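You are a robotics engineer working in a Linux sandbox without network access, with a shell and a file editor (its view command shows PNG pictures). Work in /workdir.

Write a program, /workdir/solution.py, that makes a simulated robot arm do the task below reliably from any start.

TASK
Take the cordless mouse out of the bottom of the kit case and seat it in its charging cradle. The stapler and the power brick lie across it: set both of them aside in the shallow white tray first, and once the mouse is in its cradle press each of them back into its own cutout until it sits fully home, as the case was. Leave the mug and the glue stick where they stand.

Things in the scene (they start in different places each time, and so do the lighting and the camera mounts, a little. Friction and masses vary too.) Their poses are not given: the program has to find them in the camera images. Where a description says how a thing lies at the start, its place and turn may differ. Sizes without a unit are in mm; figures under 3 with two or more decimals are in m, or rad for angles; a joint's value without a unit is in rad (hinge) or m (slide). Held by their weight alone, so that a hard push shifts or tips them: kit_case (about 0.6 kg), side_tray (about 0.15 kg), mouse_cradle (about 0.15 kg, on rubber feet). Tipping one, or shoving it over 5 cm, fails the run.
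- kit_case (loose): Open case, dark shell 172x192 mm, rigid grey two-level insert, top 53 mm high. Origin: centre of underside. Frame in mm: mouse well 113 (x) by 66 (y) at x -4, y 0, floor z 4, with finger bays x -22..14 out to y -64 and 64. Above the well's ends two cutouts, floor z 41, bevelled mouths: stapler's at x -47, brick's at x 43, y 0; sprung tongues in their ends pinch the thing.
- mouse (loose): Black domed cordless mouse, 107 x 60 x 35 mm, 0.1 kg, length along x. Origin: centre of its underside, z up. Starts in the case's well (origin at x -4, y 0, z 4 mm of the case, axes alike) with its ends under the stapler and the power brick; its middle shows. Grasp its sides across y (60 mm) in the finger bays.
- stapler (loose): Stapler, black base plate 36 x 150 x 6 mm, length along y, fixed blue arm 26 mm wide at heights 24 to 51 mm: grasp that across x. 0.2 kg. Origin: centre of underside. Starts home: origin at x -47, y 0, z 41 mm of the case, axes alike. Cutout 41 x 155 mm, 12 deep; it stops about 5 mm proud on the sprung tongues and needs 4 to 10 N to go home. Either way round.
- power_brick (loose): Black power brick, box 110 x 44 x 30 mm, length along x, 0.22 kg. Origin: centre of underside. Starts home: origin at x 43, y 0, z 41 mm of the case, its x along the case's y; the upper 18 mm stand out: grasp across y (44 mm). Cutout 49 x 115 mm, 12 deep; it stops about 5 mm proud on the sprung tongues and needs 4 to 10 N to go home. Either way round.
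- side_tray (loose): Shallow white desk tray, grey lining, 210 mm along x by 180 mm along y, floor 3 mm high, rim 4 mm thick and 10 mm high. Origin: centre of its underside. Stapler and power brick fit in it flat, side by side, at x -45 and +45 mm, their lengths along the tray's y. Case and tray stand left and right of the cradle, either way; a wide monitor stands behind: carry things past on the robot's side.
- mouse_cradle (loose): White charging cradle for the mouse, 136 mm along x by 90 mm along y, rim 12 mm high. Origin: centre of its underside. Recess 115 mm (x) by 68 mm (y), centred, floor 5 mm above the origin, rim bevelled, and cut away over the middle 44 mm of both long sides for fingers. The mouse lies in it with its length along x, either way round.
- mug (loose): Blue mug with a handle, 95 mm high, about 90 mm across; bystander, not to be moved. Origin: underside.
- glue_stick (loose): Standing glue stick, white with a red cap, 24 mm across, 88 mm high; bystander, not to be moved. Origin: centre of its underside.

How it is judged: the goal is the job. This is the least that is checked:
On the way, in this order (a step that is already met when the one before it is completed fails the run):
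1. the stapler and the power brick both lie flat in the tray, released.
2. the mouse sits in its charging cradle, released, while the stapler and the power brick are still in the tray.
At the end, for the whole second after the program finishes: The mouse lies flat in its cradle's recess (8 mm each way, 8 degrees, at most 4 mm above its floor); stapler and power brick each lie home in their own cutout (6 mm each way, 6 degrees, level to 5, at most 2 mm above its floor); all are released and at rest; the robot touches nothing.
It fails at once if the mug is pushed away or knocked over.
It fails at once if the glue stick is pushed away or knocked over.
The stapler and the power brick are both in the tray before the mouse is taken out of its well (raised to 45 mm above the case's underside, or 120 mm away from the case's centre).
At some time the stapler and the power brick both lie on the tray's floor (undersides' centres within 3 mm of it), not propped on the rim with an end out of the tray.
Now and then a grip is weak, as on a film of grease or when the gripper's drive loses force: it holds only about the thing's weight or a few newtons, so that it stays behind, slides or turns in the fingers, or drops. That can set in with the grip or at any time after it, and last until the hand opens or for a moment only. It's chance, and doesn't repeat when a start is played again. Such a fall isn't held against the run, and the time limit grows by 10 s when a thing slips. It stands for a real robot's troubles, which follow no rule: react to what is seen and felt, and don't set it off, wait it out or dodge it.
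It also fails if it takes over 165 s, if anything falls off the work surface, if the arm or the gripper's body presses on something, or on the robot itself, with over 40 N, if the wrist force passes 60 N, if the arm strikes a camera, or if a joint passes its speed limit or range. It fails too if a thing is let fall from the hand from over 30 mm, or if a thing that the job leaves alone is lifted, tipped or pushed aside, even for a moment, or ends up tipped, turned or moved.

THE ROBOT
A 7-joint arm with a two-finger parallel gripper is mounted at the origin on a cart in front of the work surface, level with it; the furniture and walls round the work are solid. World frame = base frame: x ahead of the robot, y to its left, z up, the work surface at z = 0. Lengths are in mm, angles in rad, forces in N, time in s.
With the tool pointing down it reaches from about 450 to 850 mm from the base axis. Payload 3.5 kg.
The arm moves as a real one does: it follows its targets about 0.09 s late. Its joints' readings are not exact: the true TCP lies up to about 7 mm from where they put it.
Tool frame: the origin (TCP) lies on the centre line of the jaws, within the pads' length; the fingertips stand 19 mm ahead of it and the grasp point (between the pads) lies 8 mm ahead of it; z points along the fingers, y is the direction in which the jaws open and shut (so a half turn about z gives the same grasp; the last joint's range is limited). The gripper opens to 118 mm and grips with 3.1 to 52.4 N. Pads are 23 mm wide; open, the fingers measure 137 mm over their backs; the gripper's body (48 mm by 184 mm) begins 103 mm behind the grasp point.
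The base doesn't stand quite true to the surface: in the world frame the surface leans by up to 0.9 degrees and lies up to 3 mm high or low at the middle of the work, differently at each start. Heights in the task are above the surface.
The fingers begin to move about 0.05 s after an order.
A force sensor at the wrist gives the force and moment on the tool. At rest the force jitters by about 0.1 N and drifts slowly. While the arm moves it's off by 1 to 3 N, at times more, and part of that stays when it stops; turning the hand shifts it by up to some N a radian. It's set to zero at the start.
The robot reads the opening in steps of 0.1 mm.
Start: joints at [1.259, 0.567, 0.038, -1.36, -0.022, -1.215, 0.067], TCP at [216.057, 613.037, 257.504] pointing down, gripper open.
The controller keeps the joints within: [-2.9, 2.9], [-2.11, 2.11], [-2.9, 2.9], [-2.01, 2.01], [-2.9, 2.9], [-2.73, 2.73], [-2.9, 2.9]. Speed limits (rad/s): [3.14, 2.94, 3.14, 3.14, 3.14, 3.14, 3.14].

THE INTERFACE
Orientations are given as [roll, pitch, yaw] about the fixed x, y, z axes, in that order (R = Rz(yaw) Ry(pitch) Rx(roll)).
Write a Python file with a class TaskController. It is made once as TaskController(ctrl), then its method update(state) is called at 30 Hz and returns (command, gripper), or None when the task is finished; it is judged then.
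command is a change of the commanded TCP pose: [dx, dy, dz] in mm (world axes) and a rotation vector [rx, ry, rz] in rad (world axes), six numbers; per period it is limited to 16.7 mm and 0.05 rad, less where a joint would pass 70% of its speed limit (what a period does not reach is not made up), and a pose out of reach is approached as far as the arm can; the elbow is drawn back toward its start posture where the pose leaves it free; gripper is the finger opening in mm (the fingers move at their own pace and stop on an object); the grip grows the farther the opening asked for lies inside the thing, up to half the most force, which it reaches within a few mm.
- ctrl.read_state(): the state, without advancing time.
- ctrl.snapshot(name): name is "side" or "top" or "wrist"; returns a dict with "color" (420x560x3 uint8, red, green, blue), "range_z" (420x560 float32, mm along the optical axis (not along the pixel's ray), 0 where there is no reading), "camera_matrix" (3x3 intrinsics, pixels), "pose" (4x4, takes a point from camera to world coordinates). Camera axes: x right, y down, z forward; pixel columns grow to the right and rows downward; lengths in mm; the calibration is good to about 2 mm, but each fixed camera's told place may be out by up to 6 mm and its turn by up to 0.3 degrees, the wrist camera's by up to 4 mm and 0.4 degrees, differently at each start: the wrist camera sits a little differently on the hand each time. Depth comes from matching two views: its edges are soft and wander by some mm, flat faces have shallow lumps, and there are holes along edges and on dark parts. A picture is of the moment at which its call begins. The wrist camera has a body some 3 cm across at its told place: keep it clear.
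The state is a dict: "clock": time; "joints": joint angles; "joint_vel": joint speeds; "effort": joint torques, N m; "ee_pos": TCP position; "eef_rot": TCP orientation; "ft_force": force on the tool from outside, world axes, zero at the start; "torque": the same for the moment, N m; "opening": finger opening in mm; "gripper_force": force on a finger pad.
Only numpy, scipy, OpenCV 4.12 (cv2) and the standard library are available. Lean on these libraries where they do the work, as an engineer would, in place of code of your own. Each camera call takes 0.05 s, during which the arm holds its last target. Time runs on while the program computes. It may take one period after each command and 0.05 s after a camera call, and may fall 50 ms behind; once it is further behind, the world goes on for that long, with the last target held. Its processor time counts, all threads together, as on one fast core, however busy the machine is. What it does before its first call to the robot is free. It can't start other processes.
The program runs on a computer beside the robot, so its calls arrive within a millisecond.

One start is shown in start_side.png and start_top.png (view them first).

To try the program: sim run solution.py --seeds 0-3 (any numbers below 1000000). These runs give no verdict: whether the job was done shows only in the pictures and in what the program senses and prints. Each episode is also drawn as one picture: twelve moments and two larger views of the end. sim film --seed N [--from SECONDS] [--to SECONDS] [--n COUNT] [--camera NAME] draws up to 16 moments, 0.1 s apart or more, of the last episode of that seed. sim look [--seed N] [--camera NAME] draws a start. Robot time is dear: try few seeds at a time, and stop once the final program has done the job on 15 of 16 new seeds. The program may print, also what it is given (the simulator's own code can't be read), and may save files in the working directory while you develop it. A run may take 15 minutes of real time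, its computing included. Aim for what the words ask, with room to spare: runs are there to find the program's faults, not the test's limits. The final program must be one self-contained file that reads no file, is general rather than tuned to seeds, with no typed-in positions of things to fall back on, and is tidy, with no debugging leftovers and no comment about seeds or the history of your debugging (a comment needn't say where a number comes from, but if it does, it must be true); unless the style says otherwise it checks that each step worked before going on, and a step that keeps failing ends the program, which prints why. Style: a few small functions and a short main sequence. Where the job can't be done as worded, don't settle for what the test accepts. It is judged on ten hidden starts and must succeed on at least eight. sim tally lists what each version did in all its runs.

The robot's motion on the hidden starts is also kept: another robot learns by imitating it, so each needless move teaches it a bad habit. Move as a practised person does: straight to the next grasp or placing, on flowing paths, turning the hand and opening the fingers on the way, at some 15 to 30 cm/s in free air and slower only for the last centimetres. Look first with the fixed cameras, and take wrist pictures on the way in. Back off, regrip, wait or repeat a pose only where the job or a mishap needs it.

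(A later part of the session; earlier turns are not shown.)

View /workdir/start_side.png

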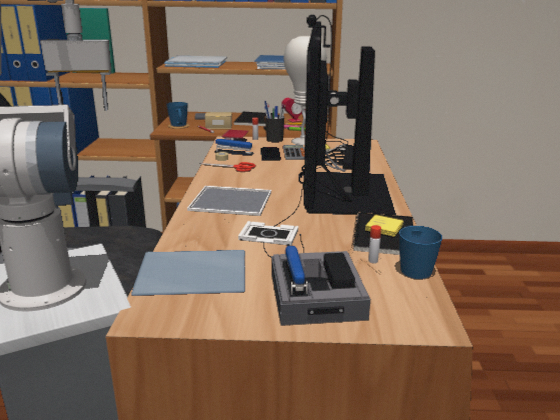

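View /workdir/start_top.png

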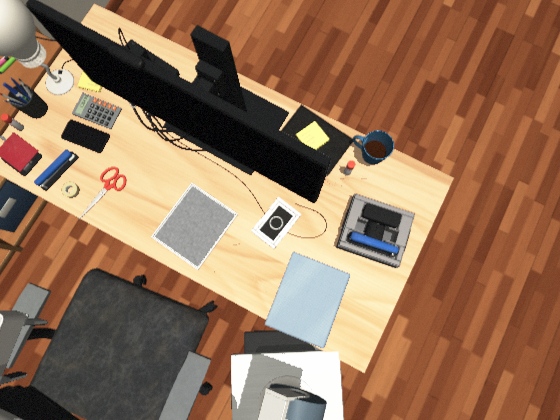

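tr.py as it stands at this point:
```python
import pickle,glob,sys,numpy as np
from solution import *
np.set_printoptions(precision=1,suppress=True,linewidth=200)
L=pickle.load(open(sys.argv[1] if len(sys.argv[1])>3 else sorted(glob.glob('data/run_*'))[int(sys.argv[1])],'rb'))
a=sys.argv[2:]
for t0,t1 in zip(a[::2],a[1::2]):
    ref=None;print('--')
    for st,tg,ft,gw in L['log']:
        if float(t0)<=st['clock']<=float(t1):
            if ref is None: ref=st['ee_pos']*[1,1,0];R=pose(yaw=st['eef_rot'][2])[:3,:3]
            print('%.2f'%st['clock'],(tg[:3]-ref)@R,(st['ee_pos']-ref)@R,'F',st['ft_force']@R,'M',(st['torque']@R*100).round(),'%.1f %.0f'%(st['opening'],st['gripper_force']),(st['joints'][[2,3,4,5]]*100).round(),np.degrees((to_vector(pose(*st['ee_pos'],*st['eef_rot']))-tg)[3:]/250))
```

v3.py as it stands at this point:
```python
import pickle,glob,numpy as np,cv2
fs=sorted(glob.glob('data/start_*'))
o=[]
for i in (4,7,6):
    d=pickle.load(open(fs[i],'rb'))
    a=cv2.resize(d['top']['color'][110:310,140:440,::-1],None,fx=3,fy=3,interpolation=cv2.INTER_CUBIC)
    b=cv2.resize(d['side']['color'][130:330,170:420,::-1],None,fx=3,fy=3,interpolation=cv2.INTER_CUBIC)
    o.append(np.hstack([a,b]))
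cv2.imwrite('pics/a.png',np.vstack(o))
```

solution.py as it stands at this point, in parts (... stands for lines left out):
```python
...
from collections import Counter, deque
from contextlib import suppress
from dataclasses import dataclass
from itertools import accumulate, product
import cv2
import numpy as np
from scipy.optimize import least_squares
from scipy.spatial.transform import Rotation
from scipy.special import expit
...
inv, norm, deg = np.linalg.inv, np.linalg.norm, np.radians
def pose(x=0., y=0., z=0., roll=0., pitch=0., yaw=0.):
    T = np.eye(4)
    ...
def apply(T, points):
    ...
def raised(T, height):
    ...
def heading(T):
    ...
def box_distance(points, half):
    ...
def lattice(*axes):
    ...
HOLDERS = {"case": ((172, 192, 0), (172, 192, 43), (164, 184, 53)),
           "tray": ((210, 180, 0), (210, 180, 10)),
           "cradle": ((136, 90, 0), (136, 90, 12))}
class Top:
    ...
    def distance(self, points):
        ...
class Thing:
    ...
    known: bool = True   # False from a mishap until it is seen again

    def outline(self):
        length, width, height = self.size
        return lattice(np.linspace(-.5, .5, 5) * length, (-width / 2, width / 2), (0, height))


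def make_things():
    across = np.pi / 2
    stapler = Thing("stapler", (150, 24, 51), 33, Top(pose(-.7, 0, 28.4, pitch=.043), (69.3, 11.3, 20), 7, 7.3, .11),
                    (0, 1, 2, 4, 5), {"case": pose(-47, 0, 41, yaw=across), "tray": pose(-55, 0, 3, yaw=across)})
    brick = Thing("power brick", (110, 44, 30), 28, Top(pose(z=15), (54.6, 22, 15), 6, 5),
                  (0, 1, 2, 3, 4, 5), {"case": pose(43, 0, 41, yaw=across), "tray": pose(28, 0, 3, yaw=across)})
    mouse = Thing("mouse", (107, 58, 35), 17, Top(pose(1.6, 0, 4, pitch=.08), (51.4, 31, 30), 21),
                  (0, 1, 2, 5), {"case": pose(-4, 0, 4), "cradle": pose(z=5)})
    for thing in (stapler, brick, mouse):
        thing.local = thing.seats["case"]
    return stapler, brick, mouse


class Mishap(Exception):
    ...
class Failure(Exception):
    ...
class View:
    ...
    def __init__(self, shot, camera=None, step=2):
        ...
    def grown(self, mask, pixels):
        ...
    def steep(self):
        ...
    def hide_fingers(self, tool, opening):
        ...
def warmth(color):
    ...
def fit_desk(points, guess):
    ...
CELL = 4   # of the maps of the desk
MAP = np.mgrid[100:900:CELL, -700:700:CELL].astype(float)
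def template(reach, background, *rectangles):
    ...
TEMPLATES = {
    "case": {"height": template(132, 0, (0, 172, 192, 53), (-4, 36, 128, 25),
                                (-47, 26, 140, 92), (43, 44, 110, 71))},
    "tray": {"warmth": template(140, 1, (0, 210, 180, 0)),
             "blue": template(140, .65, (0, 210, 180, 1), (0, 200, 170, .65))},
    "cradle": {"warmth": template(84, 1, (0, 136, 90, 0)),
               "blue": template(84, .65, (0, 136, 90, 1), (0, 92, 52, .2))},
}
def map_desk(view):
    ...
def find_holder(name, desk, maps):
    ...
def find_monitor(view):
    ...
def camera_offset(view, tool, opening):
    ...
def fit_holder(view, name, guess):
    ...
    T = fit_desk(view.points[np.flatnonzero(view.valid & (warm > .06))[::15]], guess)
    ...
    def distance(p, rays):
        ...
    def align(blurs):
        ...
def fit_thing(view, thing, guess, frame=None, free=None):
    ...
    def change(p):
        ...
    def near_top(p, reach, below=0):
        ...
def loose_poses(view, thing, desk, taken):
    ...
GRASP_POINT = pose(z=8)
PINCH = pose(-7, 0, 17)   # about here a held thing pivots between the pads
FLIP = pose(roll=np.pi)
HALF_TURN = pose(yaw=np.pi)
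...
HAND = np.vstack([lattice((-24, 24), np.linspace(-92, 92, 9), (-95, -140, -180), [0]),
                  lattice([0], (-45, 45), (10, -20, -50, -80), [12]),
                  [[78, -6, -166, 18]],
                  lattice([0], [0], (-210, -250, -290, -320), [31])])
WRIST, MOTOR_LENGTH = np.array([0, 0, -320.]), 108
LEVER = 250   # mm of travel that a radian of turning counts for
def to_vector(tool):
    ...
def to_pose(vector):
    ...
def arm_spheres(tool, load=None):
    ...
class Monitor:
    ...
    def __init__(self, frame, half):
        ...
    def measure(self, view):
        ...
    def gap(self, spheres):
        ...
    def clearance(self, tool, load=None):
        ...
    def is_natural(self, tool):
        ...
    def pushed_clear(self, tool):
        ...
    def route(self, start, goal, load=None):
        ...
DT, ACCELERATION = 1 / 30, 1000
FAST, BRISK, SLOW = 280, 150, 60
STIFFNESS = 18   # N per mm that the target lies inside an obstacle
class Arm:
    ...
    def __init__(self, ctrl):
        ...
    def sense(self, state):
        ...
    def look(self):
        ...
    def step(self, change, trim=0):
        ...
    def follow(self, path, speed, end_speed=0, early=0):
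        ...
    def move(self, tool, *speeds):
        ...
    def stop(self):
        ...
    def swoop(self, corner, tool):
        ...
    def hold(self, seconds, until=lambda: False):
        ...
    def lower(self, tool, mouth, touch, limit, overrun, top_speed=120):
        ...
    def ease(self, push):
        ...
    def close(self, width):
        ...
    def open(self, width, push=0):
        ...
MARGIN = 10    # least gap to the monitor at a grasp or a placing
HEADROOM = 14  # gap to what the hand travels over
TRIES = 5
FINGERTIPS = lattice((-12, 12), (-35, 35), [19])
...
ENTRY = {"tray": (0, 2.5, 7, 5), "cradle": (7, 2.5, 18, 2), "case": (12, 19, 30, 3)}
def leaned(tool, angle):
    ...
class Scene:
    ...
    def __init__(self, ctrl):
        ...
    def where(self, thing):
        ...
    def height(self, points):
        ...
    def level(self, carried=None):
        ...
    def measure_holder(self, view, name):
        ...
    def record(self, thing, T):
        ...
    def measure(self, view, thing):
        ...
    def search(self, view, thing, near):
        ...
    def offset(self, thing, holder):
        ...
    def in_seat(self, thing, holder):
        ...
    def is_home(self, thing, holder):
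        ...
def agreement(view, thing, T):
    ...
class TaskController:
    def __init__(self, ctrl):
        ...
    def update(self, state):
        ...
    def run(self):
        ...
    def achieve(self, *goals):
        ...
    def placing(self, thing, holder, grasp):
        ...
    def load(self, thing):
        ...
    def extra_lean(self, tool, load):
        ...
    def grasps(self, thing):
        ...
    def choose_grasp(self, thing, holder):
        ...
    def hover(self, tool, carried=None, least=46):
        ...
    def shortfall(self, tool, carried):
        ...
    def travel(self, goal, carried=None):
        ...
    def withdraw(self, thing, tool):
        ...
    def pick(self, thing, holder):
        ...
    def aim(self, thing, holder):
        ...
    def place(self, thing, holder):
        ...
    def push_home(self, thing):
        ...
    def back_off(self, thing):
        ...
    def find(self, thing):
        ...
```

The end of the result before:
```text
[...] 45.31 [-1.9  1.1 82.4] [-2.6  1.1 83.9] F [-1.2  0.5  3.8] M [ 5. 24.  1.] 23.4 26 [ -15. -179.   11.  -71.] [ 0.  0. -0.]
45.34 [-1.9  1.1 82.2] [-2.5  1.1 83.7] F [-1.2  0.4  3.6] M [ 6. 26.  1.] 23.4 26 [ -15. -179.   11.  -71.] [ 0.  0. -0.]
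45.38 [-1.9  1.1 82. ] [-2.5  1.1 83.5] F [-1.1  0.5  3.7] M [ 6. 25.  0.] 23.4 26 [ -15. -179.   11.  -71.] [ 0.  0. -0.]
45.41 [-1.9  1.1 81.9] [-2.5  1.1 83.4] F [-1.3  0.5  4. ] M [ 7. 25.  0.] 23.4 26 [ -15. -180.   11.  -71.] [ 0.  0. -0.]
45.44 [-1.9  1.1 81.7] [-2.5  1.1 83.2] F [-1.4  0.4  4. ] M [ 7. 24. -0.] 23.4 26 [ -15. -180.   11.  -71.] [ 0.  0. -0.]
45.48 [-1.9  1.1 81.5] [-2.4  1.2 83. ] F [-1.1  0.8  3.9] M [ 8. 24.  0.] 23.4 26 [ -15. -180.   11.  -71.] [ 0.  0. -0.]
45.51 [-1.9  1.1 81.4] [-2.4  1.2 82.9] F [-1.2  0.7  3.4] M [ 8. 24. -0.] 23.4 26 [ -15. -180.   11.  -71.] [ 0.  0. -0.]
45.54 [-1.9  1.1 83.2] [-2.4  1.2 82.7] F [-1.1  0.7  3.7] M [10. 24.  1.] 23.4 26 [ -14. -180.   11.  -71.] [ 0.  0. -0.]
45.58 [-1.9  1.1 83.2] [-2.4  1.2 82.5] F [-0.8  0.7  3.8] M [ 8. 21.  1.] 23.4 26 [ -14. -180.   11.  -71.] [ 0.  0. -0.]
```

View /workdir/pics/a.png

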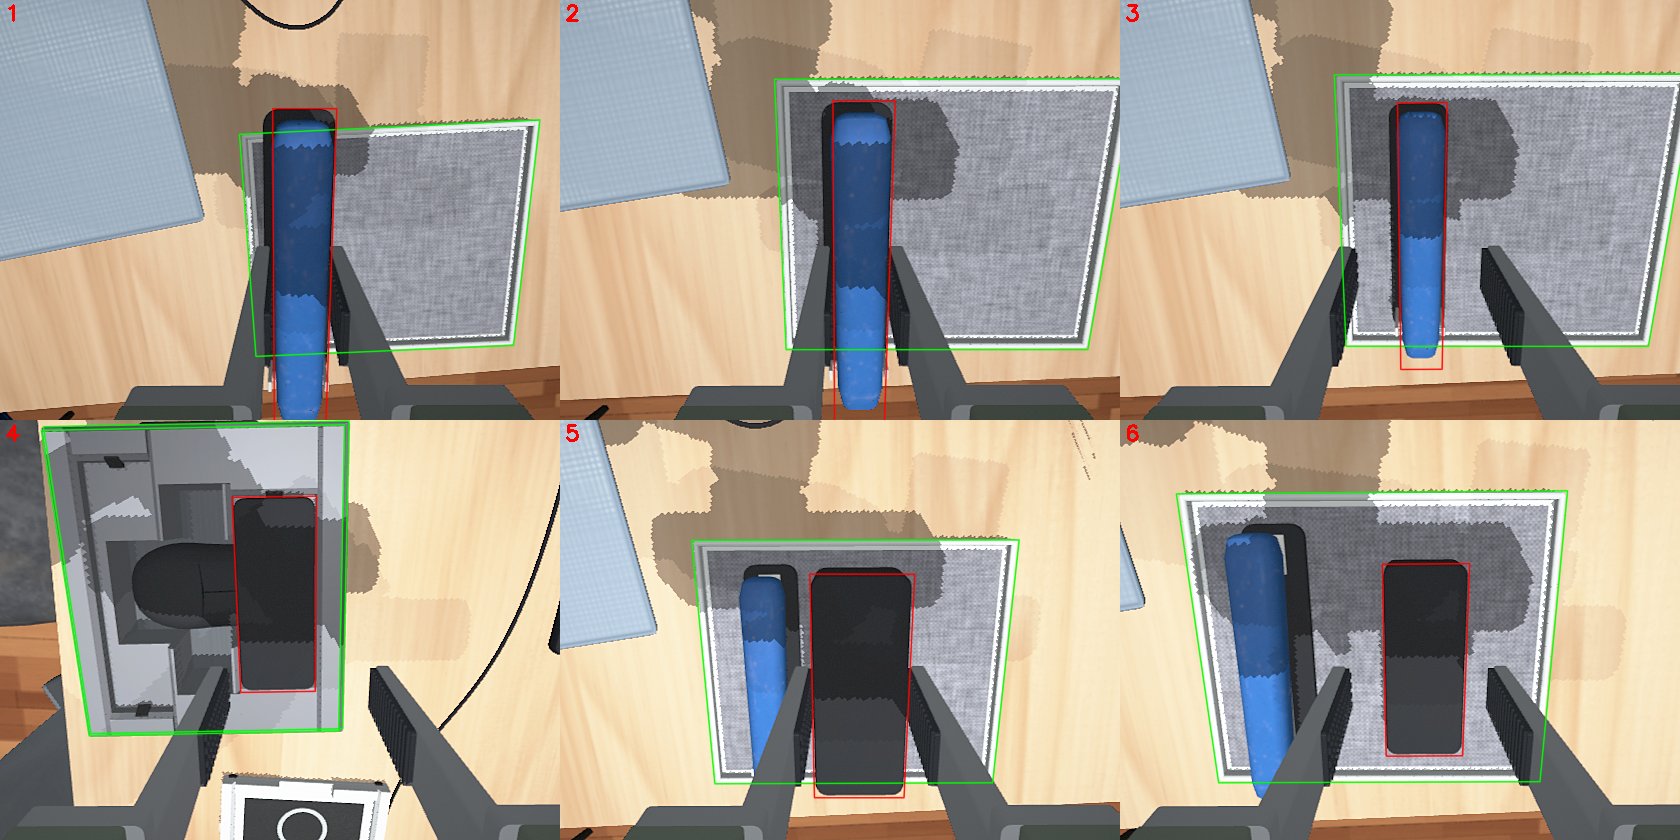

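```bash
cd /workdir && python3 tr.py data/run_336337886.pkl 14.8 16.2 | cut -c1-110
```

View /workdir/pics/film_89_103.png

```text
--
14.82 [-18.8 -23.3 108.6] [  0.    0.  112.1] F [ 0.1  1.7 -3. ] M [-1.  3.  3.] 43.8 26 [ -30. -181.   25.  -
14.85 [-23.5 -28.4 108.6] [ -6.3  -6.5 112.2] F [ 0.9  0.4 -2.5] M [-3.  3.  2.] 43.8 26 [ -30. -180.   25.  -
14.88 [-27.8 -32.9 108.6] [-12.4 -12.7 112.2] F [ 1.6  0.3 -1.8] M [-3.  6.  1.] 43.8 26 [ -29. -178.   25.  -
14.92 [-31.6 -36.9 108.6] [-18.  -18.5 112.1] F [ 1.1  1.2 -2.9] M [-4.  6.  0.] 43.8 26 [ -29. -177.   24.  -
14.95 [-34.9 -40.4 108.7] [-23.2 -23.8 112.1] F [ 2.6 -0.  -2.5] M [-5.  7.  1.] 43.8 26 [ -29. -176.   24.  -
14.98 [-37.7 -43.3 108.7] [-27.9 -28.5 112. ] F [ 0.9  0.1 -2.5] M [-5.  6.  2.] 43.8 26 [ -28. -174.   24.  -
15.02 [-40.8 -46.5 107.6] [-32.  -32.8 112. ] F [ 1.1 -0.7 -2.7] M [-5.  7.  3.] 43.8 26 [ -28. -173.   24.  -
15.10 [-43.6 -49.2 105.6] [-39.3 -40.5 111.8] F [-0.3 -1.2 -1.1] M [-8. 10. -0.] 43.8 26 [ -27. -171.   23.  -
15.13 [-46.3 -51.7 102.5] [-40.7 -42.2 111.5] F [ 0.6  0.2 -1.5] M [ 5. -1.  1.] 43.8 26 [ -27. -171.   23.  -
15.17 [-48.4 -53.8  98.6] [-42.  -44.2 110.8] F [ 0.7  1.4 -1.8] M [ 9. -3.  3.] 43.8 26 [ -27. -171.   23.  -
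15.20 [-50.6 -55.9  94.5] [-43.7 -46.8 109.5] F [ 0.4 -0.5 -1.4] M [-5. -2.  1.] 43.8 26 [ -26. -170.   22.  -
15.23 [-52.1 -57.3  90. ] [-45.5 -48.9 107.1] F [ 0.1  0.1 -1.9] M [-7.  1.  3.] 43.8 26 [ -26. -169.   22.  -
15.27 [-53.1 -58.3  85.2] [-47.4 -50.5 103.6] F [0.4 1.  0.3] M [ 6. -1.  3.] 43.8 18 [ -25. -169.   22.  -79.
15.30 [-54.1 -59.3  80.4] [-49.3 -52.5  99.2] F [ 0.8  0.3 -0.6] M [1. 3. 1.] 43.8 17 [ -25. -169.   22.  -78.
15.33 [-55.2 -60.3  75.6] [-51.  -54.4  94.1] F [ 0.7  0.4 -1.9] M [-7.  2.  2.] 43.8 26 [ -24. -169.   22.  -
15.37 [-56.1 -61.2  71.3] [-52.5 -55.9  88.8] F [ 0.3 -0.  -0.8] M [-4.  4.  1.] 43.8 26 [ -24. -169.   22.  -
15.40 [-56.9 -61.9  67.7] [-53.7 -57.1  83.4] F [ 0.5  0.4 -2.1] M [-1.  3.  3.] 43.8 26 [ -23. -169.   22.  -
15.43 [-57.5 -62.5  64.8] [-54.7 -58.3  78.3] F [ 0.3 -0.1 -3.4] M [-2.  3.  3.] 43.8 26 [ -23. -169.   22.  -
15.47 [-57.7 -62.7  60.9] [-55.7 -59.5  73.6] F [ 0.6 -0.9 -1.8] M [-3.  1.  1.] 43.8 26 [ -23. -169.   21.  -
15.50 [-57.7 -62.8  56.9] [-56.5 -60.5  69.5] F [ 1.3 -0.4 -3. ] M [1. 2. 2.] 43.8 26 [ -22. -169.   21.  -74.
15.53 [-57.8 -62.8  53.5] [-57.1 -61.7  65.9] F [ 0.3 -0.1 -2.6] M [4. 4. 2.] 43.8 26 [ -22. -169.   21.  -73.
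15.57 [-57.8 -62.8  50.9] [-57.5 -63.2  62.7] F [-0.1  0.6 -2.8] M [2. 3. 1.] 43.8 26 [ -22. -169.   21.  -72.
15.60 [-57.8 -62.8  48.9] [-57.7 -64.8  59.8] F [ 0.7  0.4 -2.6] M [-2.  3.  3.] 43.8 26 [ -21. -169.   21.  -
15.63 [-57.8 -62.8  47.3] [-57.7 -66.   56.9] F [-0.1 -0.4 -2.5] M [-10.   1.   2.] 43.8 26 [ -21. -169.   21.
15.67 [-57.8 -62.8  46.2] [-57.7 -66.2  54.1] F [-0.1 -0.4 -2.8] M [-6.  1.  1.] 43.8 26 [ -21. -169.   21.  -
15.70 [-57.8 -62.9  45.3] [-57.6 -65.6  51.5] F [-0.1 -1.  -3.3] M [-1. -2. -0.] 43.8 26 [ -20. -169.   21.  -
15.73 [-57.8 -62.9  44.6] [-57.6 -64.9  49.5] F [ 0.6  0.6 -1.8] M [ 1. -2.  2.] 43.8 26 [ -20. -169.   21.  -
15.77 [-57.8 -62.9  44. ] [-57.6 -64.2  47.9] F [ 0.3  1.3 -2.7] M [ 3. -0.  2.] 43.8 26 [ -20. -170.   21.  -
15.80 [-57.8 -62.9  43.6] [-57.6 -63.7  46.8] F [-0.   0.8 -3. ] M [2. 1. 3.] 43.8 26 [ -20. -170.   20.  -69.
15.83 [-57.8 -62.9  43.3] [-57.7 -63.4  46. ] F [ 0.1  0.4 -2.2] M [2. 0. 3.] 43.8 26 [ -19. -170.   20.  -68.
15.87 [-57.8 -62.9  43.1] [-57.8 -63.3  45.5] F [-0.5  0.8 -0.7] M [0. 0. 2.] 43.8 26 [ -19. -170.   20.  -68.
15.90 [-57.8 -62.9  42.9] [-57.9 -63.3  45.2] F [-1.   0.7  1.7] M [ 6. -6.  3.] 43.8 26 [ -19. -170.   20.  -
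15.93 [-57.8 -62.9  42.7] [-58.  -63.3  44.9] F [-0.8  0.3  3.4] M [  7. -16.   3.] 43.8 26 [ -19. -170.   20.
15.97 [-57.8 -62.9  42.6] [-58.2 -63.3  44.7] F [-0.9 -0.2  5.8] M [  5. -15.   2.] 43.8 26 [ -19. -170.   19.
16.00 [-57.8 -62.9  45.1] [-58.2 -63.3  44.6] F [ 1.6  2.  21.4] M [ 67. -66.   5.] 43.8 26 [ -19. -170.   19.
16.03 [-57.8 -62.9  45.1] [-58.2 -63.4  44.6] F [ 3.3  6.9 33.4] M [167. -99.   2.] 43.8 26 [ -18. -170.   19.
16.07 [-57.8 -62.9  45.1] [-58.3 -63.4  44.2] F [0.  0.5 0.7] M [ 3. -1. -0.] 44.7 0 [ -18. -170.   19.  -68.]
16.10 [-57.8 -62.9  45.1] [-58.2 -62.9  44. ] F [ 0.  -0.7  1.2] M [-6.  0.  0.] 48.8 0 [ -18. -170.   19.  -6
16.13 [-57.8 -62.9  45.1] [-58.2 -62.4  43.5] F [ 0.2  0.5 -0.6] M [ 1. -0.  1.] 54.8 0 [ -18. -170.   19.  -6
16.17 [-57.8 -62.9  46.2] [-58.1 -62.1  43.2] F [-0.1  0.2  0.1] M [-1.  0.  1.] 60.3 0 [ -18. -171.   18.  -6
16.20 [-57.8 -62.9  48.4] [-58.1 -61.9  43.1] F [0.2 0.2 0.1] M [ 1. -0.  1.] 63.0 0 [ -18. -171.   18.  -68.]
```

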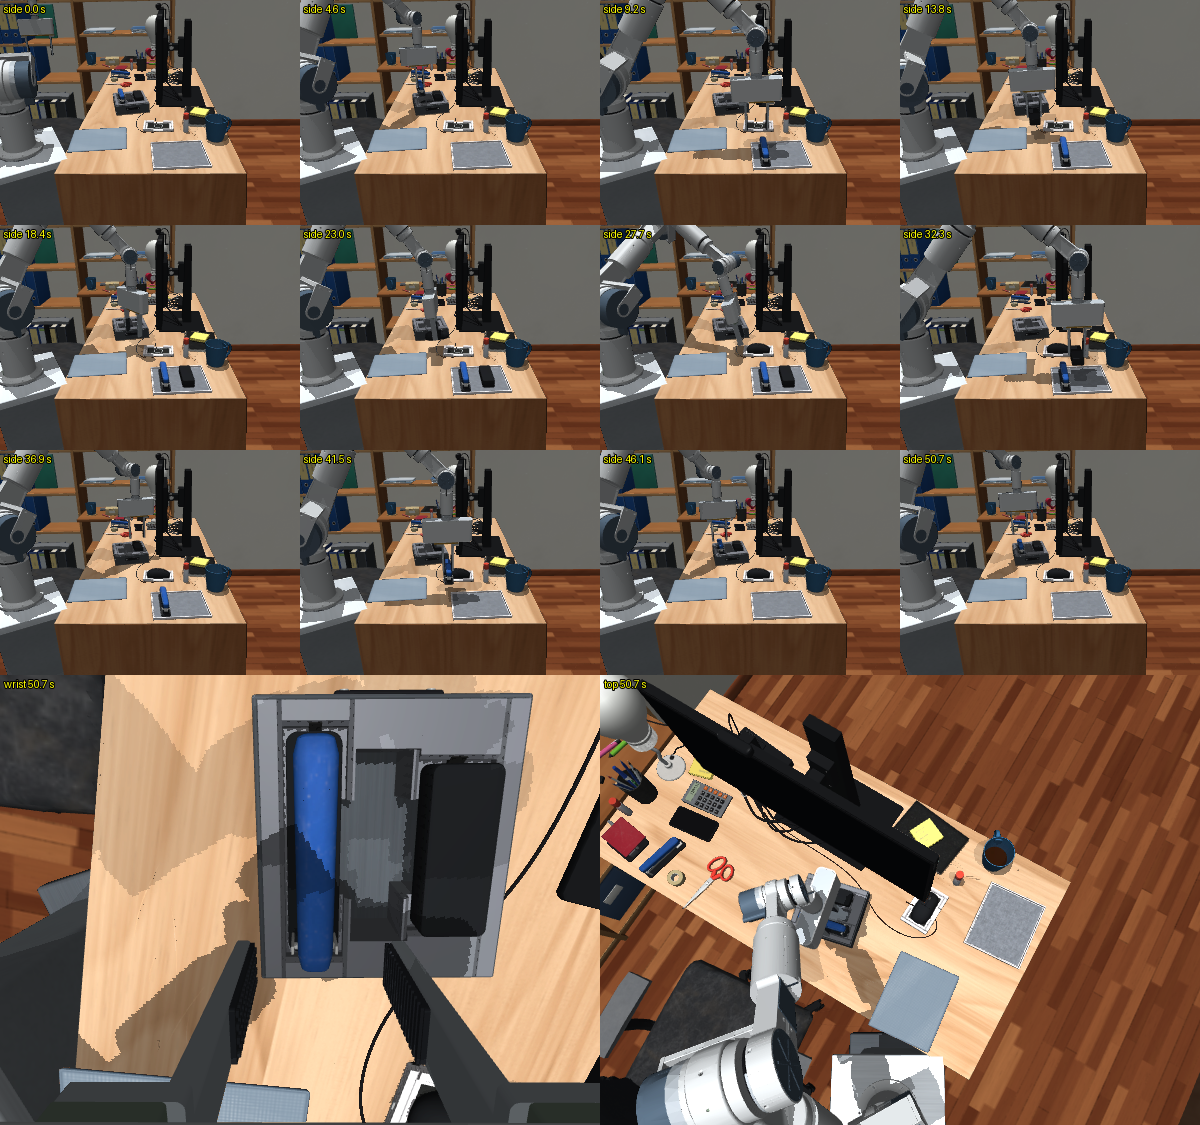

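```bash
cd /workdir && ls data | head -5; cat > t12.py <<'E'
import pickle,glob,numpy as np
from solution import *
np.set_printoptions(precision=0,suppress=True,linewidth=200)
d=pickle.load(open(sorted(glob.glob('data/start_*'))[0],'rb'));print(type(d),d.keys() if hasattr(d,'keys') else len(d))
class C:
    def __init__(s,d): s.d=d
    def snapshot(s,n): return s.d[n]
for f in sorted(glob.glob('data/start_*')):
    d=pickle.load(open(f,'rb'));S=Scene(C(d));v=View(d['top'],step=1)
    corner=S.monitor.frame@pose(-S.monitor.half[0],-S.monitor.half[1]);corner[2,3]=0
    P=apply(inv(corner),v.points);h=S.height(v.points);c=v.color
    area=v.valid&(P[:,1]<350)&(P[:,1]>-450)&(P[:,0]>-330)&(P[:,0]<330)&(h>60)&(h<105)
    red=area&(c[:,0]>1.8*c[:,1])&(c[:,0]>100)
    blue=area&(c[:,2]>1.5*c[:,0])&(box_distance(apply(inv(S.holders['case']),v.points)[:,:2],(90,100))>0)
    g=np.median(P[red],0) if red.sum()>3 else None; m=np.median(P[blue],0) if blue.sum()>20 else None
    out=[]
    for o in (g,m):
        if o is None: out.append(None);continue
        w=apply(corner,o); out.append((o[:2],np.array([box_distance(apply(inv(S.holders[n]),w)[:2],np.divide(HOLDERS[n][0][:2],2)) for n in ('case','tray','cradle')])))
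    print(f[-10:],[apply(inv(corner),S.holders[n][:3,3])[:2] for n in ('case','tray','cradle')],'glue',out[0],'mug',out[1])
E
python3 t12.py | sed 's/array//g'
```

```text
fk.pkl
run_328165101.pkl
run_336337886.pkl
run_354246944.pkl
run_358645021.pkl
<class 'dict'> dict_keys(['top', 'side', 'wrist', 'st'])
174001.pkl [([  53., -216.]), ([-215.,  341.]), ([-206.,  159.])] glue (([154., -79.]), ([ 60., 420., 348.])) mug (([283., -81.]), ([140., 517., 463.]))
019349.pkl [([-142.,  265.]), ([  -6., -128.]), ([-99.,  74.])] glue (([137., -22.]), ([278.,  42., 177.])) mug (([271., -87.]), ([416., 172., 324.]))
969265.pkl [([  53., -210.]), ([-175.,  275.]), ([-183.,   86.])] glue (([159., -22.]), ([113., 311., 276.])) mug (([266., -79.]), ([121., 428., 396.]))
490361.pkl [([  64., -127.]), ([-231.,  357.]), ([-80.,  79.])] glue (([85., 14.]), ([ 47., 335., 106.])) mug (([259., -91.]), ([103., 529., 303.]))
583818.pkl [([-131.,  242.]), ([  35., -209.]), ([-33.,  27.])] glue (([166., -57.]), ([294.,  82., 136.])) mug (([272., -91.]), ([398., 127., 247.]))
732130.pkl [([  12., -191.]), ([-163.,  322.]), ([-76.,  88.])] glue (([132., -61.]), ([ 55., 347., 175.])) mug (([267., -96.]), ([151., 462., 308.]))
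745415.pkl [([  -2., -183.]), ([-198.,  261.]), ([-90.,  73.])] glue (([178., -45.]), ([100., 346., 221.])) mug (([288., -72.]), ([202., 453., 335.]))
685294.pkl [([-126.,  234.]), ([ 103., -180.]), ([-17.,  14.])] glue (([157., -25.]), ([259.,  58., 108.])) mug (([274., -92.]), ([393.,  76., 233.]))
034992.pkl [([  80., -195.]), ([-212.,  385.]), ([-121.,  173.])] glue (([166., -34.]), ([ 77., 431., 271.])) mug (([256., -93.]), ([ 77., 534., 379.]))
246288.pkl [([-257.,  227.]), ([ 107., -174.]), ([-159.,   46.])] glue (([110., -30.]), ([320.,  49., 212.])) mug (([294., -78.]), ([503., 100., 402.]))
899103.pkl [([  36., -201.]), ([-229.,  234.]), ([-115.,   46.])] glue (([149., -66.]), ([ 53., 344., 212.])) mug (([ 247., -117.]), ([138., 454., 321.]))
121319.pkl [([-243.,  329.]), ([  36., -182.]), ([-145.,  106.])] glue (([167., -34.]), ([420.,  60., 262.])) mug (([283., -99.]), ([550., 152., 394.]))
315401.pkl [([-169.,  361.]), ([  65., -229.]), ([-141.,  119.])] glue (([189., -31.]), ([408., 100., 282.])) mug (([ 272., -109.]), ([521., 116., 391.]))
717098.pkl [([-200.,  165.]), ([  31., -156.]), ([-12.,  25.])] glue (([156., -26.]), ([299.,  50., 107.])) mug (([290., -84.]), ([444., 150., 249.]))
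029560.pkl [([  59., -103.]), ([-185.,  384.]), ([-144.,  113.])] glue None mug (([286., -59.]), ([124., 508., 382.]))
136548.pkl [([-199.,  205.]), ([  -4., -231.]), ([-50.,  -0.])] glue (([164., -62.]), ([330., 110., 153.])) mug (([268., -64.]), ([425., 180., 255.]))
730383.pkl [([-228.,  221.]), ([  83., -205.]), ([-3., -9.])] glue (([150., -48.]), ([335.,  66.,  76.])) mug None
990275.pkl [([-189.,  193.]), ([  64., -180.]), ([-7., 31.])] glue (([158., -37.]), ([308.,  50.,  99.])) mug (([260., -91.]), ([423.,  95., 212.]))
483539.pkl [([-182.,  355.]), ([  90., -227.]), ([-144.,  155.])] glue (([140., -20.]), ([372., 115., 255.])) mug (([306., -86.]), ([530., 125., 431.]))
080417.pkl [([-181.,  297.]), ([  53., -193.]), ([-81.,  72.])] glue (([132., -34.]), ([328.,  56., 162.])) mug (([ 236., -104.]), ([452.,  90., 285.]))
662566.pkl [([-117.,  225.]), ([ 111., -199.]), ([-26.,  41.])] glue (([163., -40.]), ([258.,  50., 130.])) mug (([265., -59.]), ([350.,  80., 233.]))
419897.pkl [([  27., -140.]), ([-152.,  392.]), ([-217.,   76.])] glue (([183., -53.]), ([ 53., 421., 339.])) mug (([ 271., -104.]), ([145., 513., 439.]))
926175.pkl [([-236.,  325.]), ([  94., -186.]), ([-92., 146.])] glue (([145., -33.]), ([394.,  54., 216.])) mug (([267., -80.]), ([517.,  81., 343.]))
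769015.pkl [([  54., -160.]), ([-205.,  372.]), ([-230.,  120.])] glue (([131., -23.]), ([ 54., 382., 319.])) mug (([ 259., -109.]), ([107., 531., 468.]))
944401.pkl [([-126.,  304.]), ([  27., -205.]), ([ 6., 18.])] glue (([155., -19.]), ([298., 116.,  72.])) mug (([276., -69.]), ([419., 146., 203.]))
653552.pkl [([-231.,  263.]), ([  48., -165.]), ([ 0., 18.])] glue (([193., -30.]), ([394.,  68., 123.])) mug (([291., -66.]), ([498., 154., 225.]))
611709.pkl [([-252.,  279.]), ([  17., -164.]), ([-69.,  27.])] glue (([165., -64.]), ([415.,  42., 170.])) mug (([274., -98.]), ([525., 146., 283.]))
940517.pkl [([  73., -164.]), ([-152.,  207.]), ([-89.,  35.])] glue (([ 49., -14.]), ([ 52., 170.,  73.])) mug None
463702.pkl [([  19., -206.]), ([-150.,  341.]), ([-137.,  123.])] glue (([174., -16.]), ([128., 357., 260.])) mug (([291., -87.]), ([172., 485., 397.]))
453190.pkl [([ -10., -188.]), ([-196.,  242.]), ([-186.,   51.])] glue (([149., -56.]), ([ 78., 319., 272.])) mug (([284., -84.]), ([200., 444., 409.]))
544063.pkl [([   0., -151.]), ([-175.,  368.]), ([-150.,   54.])] glue (([149., -42.]), ([ 73., 386., 233.])) mug (([ 247., -126.]), ([163., 513., 356.]))
306685.pkl [([-245.,  345.]), ([  69., -211.]), ([-148.,  111.])] glue (([155., -60.]), ([440.,  68., 267.])) mug (([298., -79.]), ([561., 129., 403.]))
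212243.pkl [([-217.,  394.]), ([  15., -229.]), ([-21.,  31.])] glue (([191., -35.]), ([464., 124., 142.])) mug (([290., -89.]), ([574., 188., 252.]))
452960.pkl [([-154.,  298.]), ([  74., -230.]), ([-47.,  -9.])] glue (([180., -59.]), ([362.,  76., 164.])) mug (([ 276., -102.]), ([462., 105., 266.]))
773881.pkl [([-135.,  258.]), ([  28., -133.]), ([-0., 33.])] glue (([162., -44.]), ([300.,  46., 101.])) mug None
753636.pkl [([  -4., -106.]), ([-183.,  410.]), ([-189.,  179.])] glue (([177., -45.]), ([101., 458., 350.])) mug None
897548.pkl [([  73., -183.]), ([-155.,  365.]), ([-207.,   64.])] glue (([143., -44.]), ([ 42., 375., 291.])) mug (([255., -73.]), ([ 98., 464., 406.]))
324672.pkl [([-151.,  218.]), ([  53., -173.]), ([-40.,  14.])] glue (([158., -42.]), ([276.,  57., 134.])) mug (([ 271., -108.]), ([405.,  99., 257.]))
630613.pkl [([  46., -130.]), ([-175.,  392.]), ([-87.,  73.])] glue (([160., -26.]), ([ 41., 403., 187.])) mug (([249., -76.]), ([123., 496., 288.]))
526327.pkl [([-127.,  266.]), ([  14., -174.]), ([-104.,   59.])] glue (([160., -24.]), ([281.,  77., 207.])) mug (([282., -62.]), ([401., 161., 334.]))
```

```bash
cd /workdir && python3 - <<'E'
s=open('solution.py').read()
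a='''def make_things():
'''
assert s.count(a)==1
s=s.replace(a,a+'''    """The three things. Their places in the tray lie toward the robot, away from the monitor."""
''')
open('solution.py','w').write(s)
E
sim run solution.py --seeds 200-203 | tee -a final.txt
```

```text
seed 200: ran (47.28 s, 0.23 s of it while the program computed)
  peaks (forces smoothed over 0.04 s; joint_speed as a share of its limit): {'wrist_N': 22.21, 'joint_speed': 0.34}
  printed:
    done
seed 201: ran (47.68 s, 0.26 s of it while the program computed)
  peaks (forces smoothed over 0.04 s; joint_speed as a share of its limit): {'wrist_N': 21.78, 'joint_speed': 0.32}
  printed:
    done
seed 202: ran (45.44 s, 0.16 s of it while the program computed)
  peaks (forces smoothed over 0.04 s; joint_speed as a share of its limit): {'wrist_N': 24.87, 'joint_speed': 0.33}
  printed:
    done
seed 203: stopped at 3.78 s: the arm or the gripper's body pressed on something with over 40 N (arm wrist1 on monitor_c2) (3.78 s, 0.22 s of it while the program computed)
  peaks (forces smoothed over 0.04 s; joint_speed as a share of its limit): {'wrist_N': 3.3, 'joint_speed': 0.21}
seed 200 drawn, picture: /workdir/pics/film_93_200.png
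seed 201 drawn, picture: /workdir/pics/film_93_201.png
seed 202 drawn, picture: /workdir/pics/film_93_202.png
seed 203 drawn, picture: /workdir/pics/film_93_203.png
4 run
```

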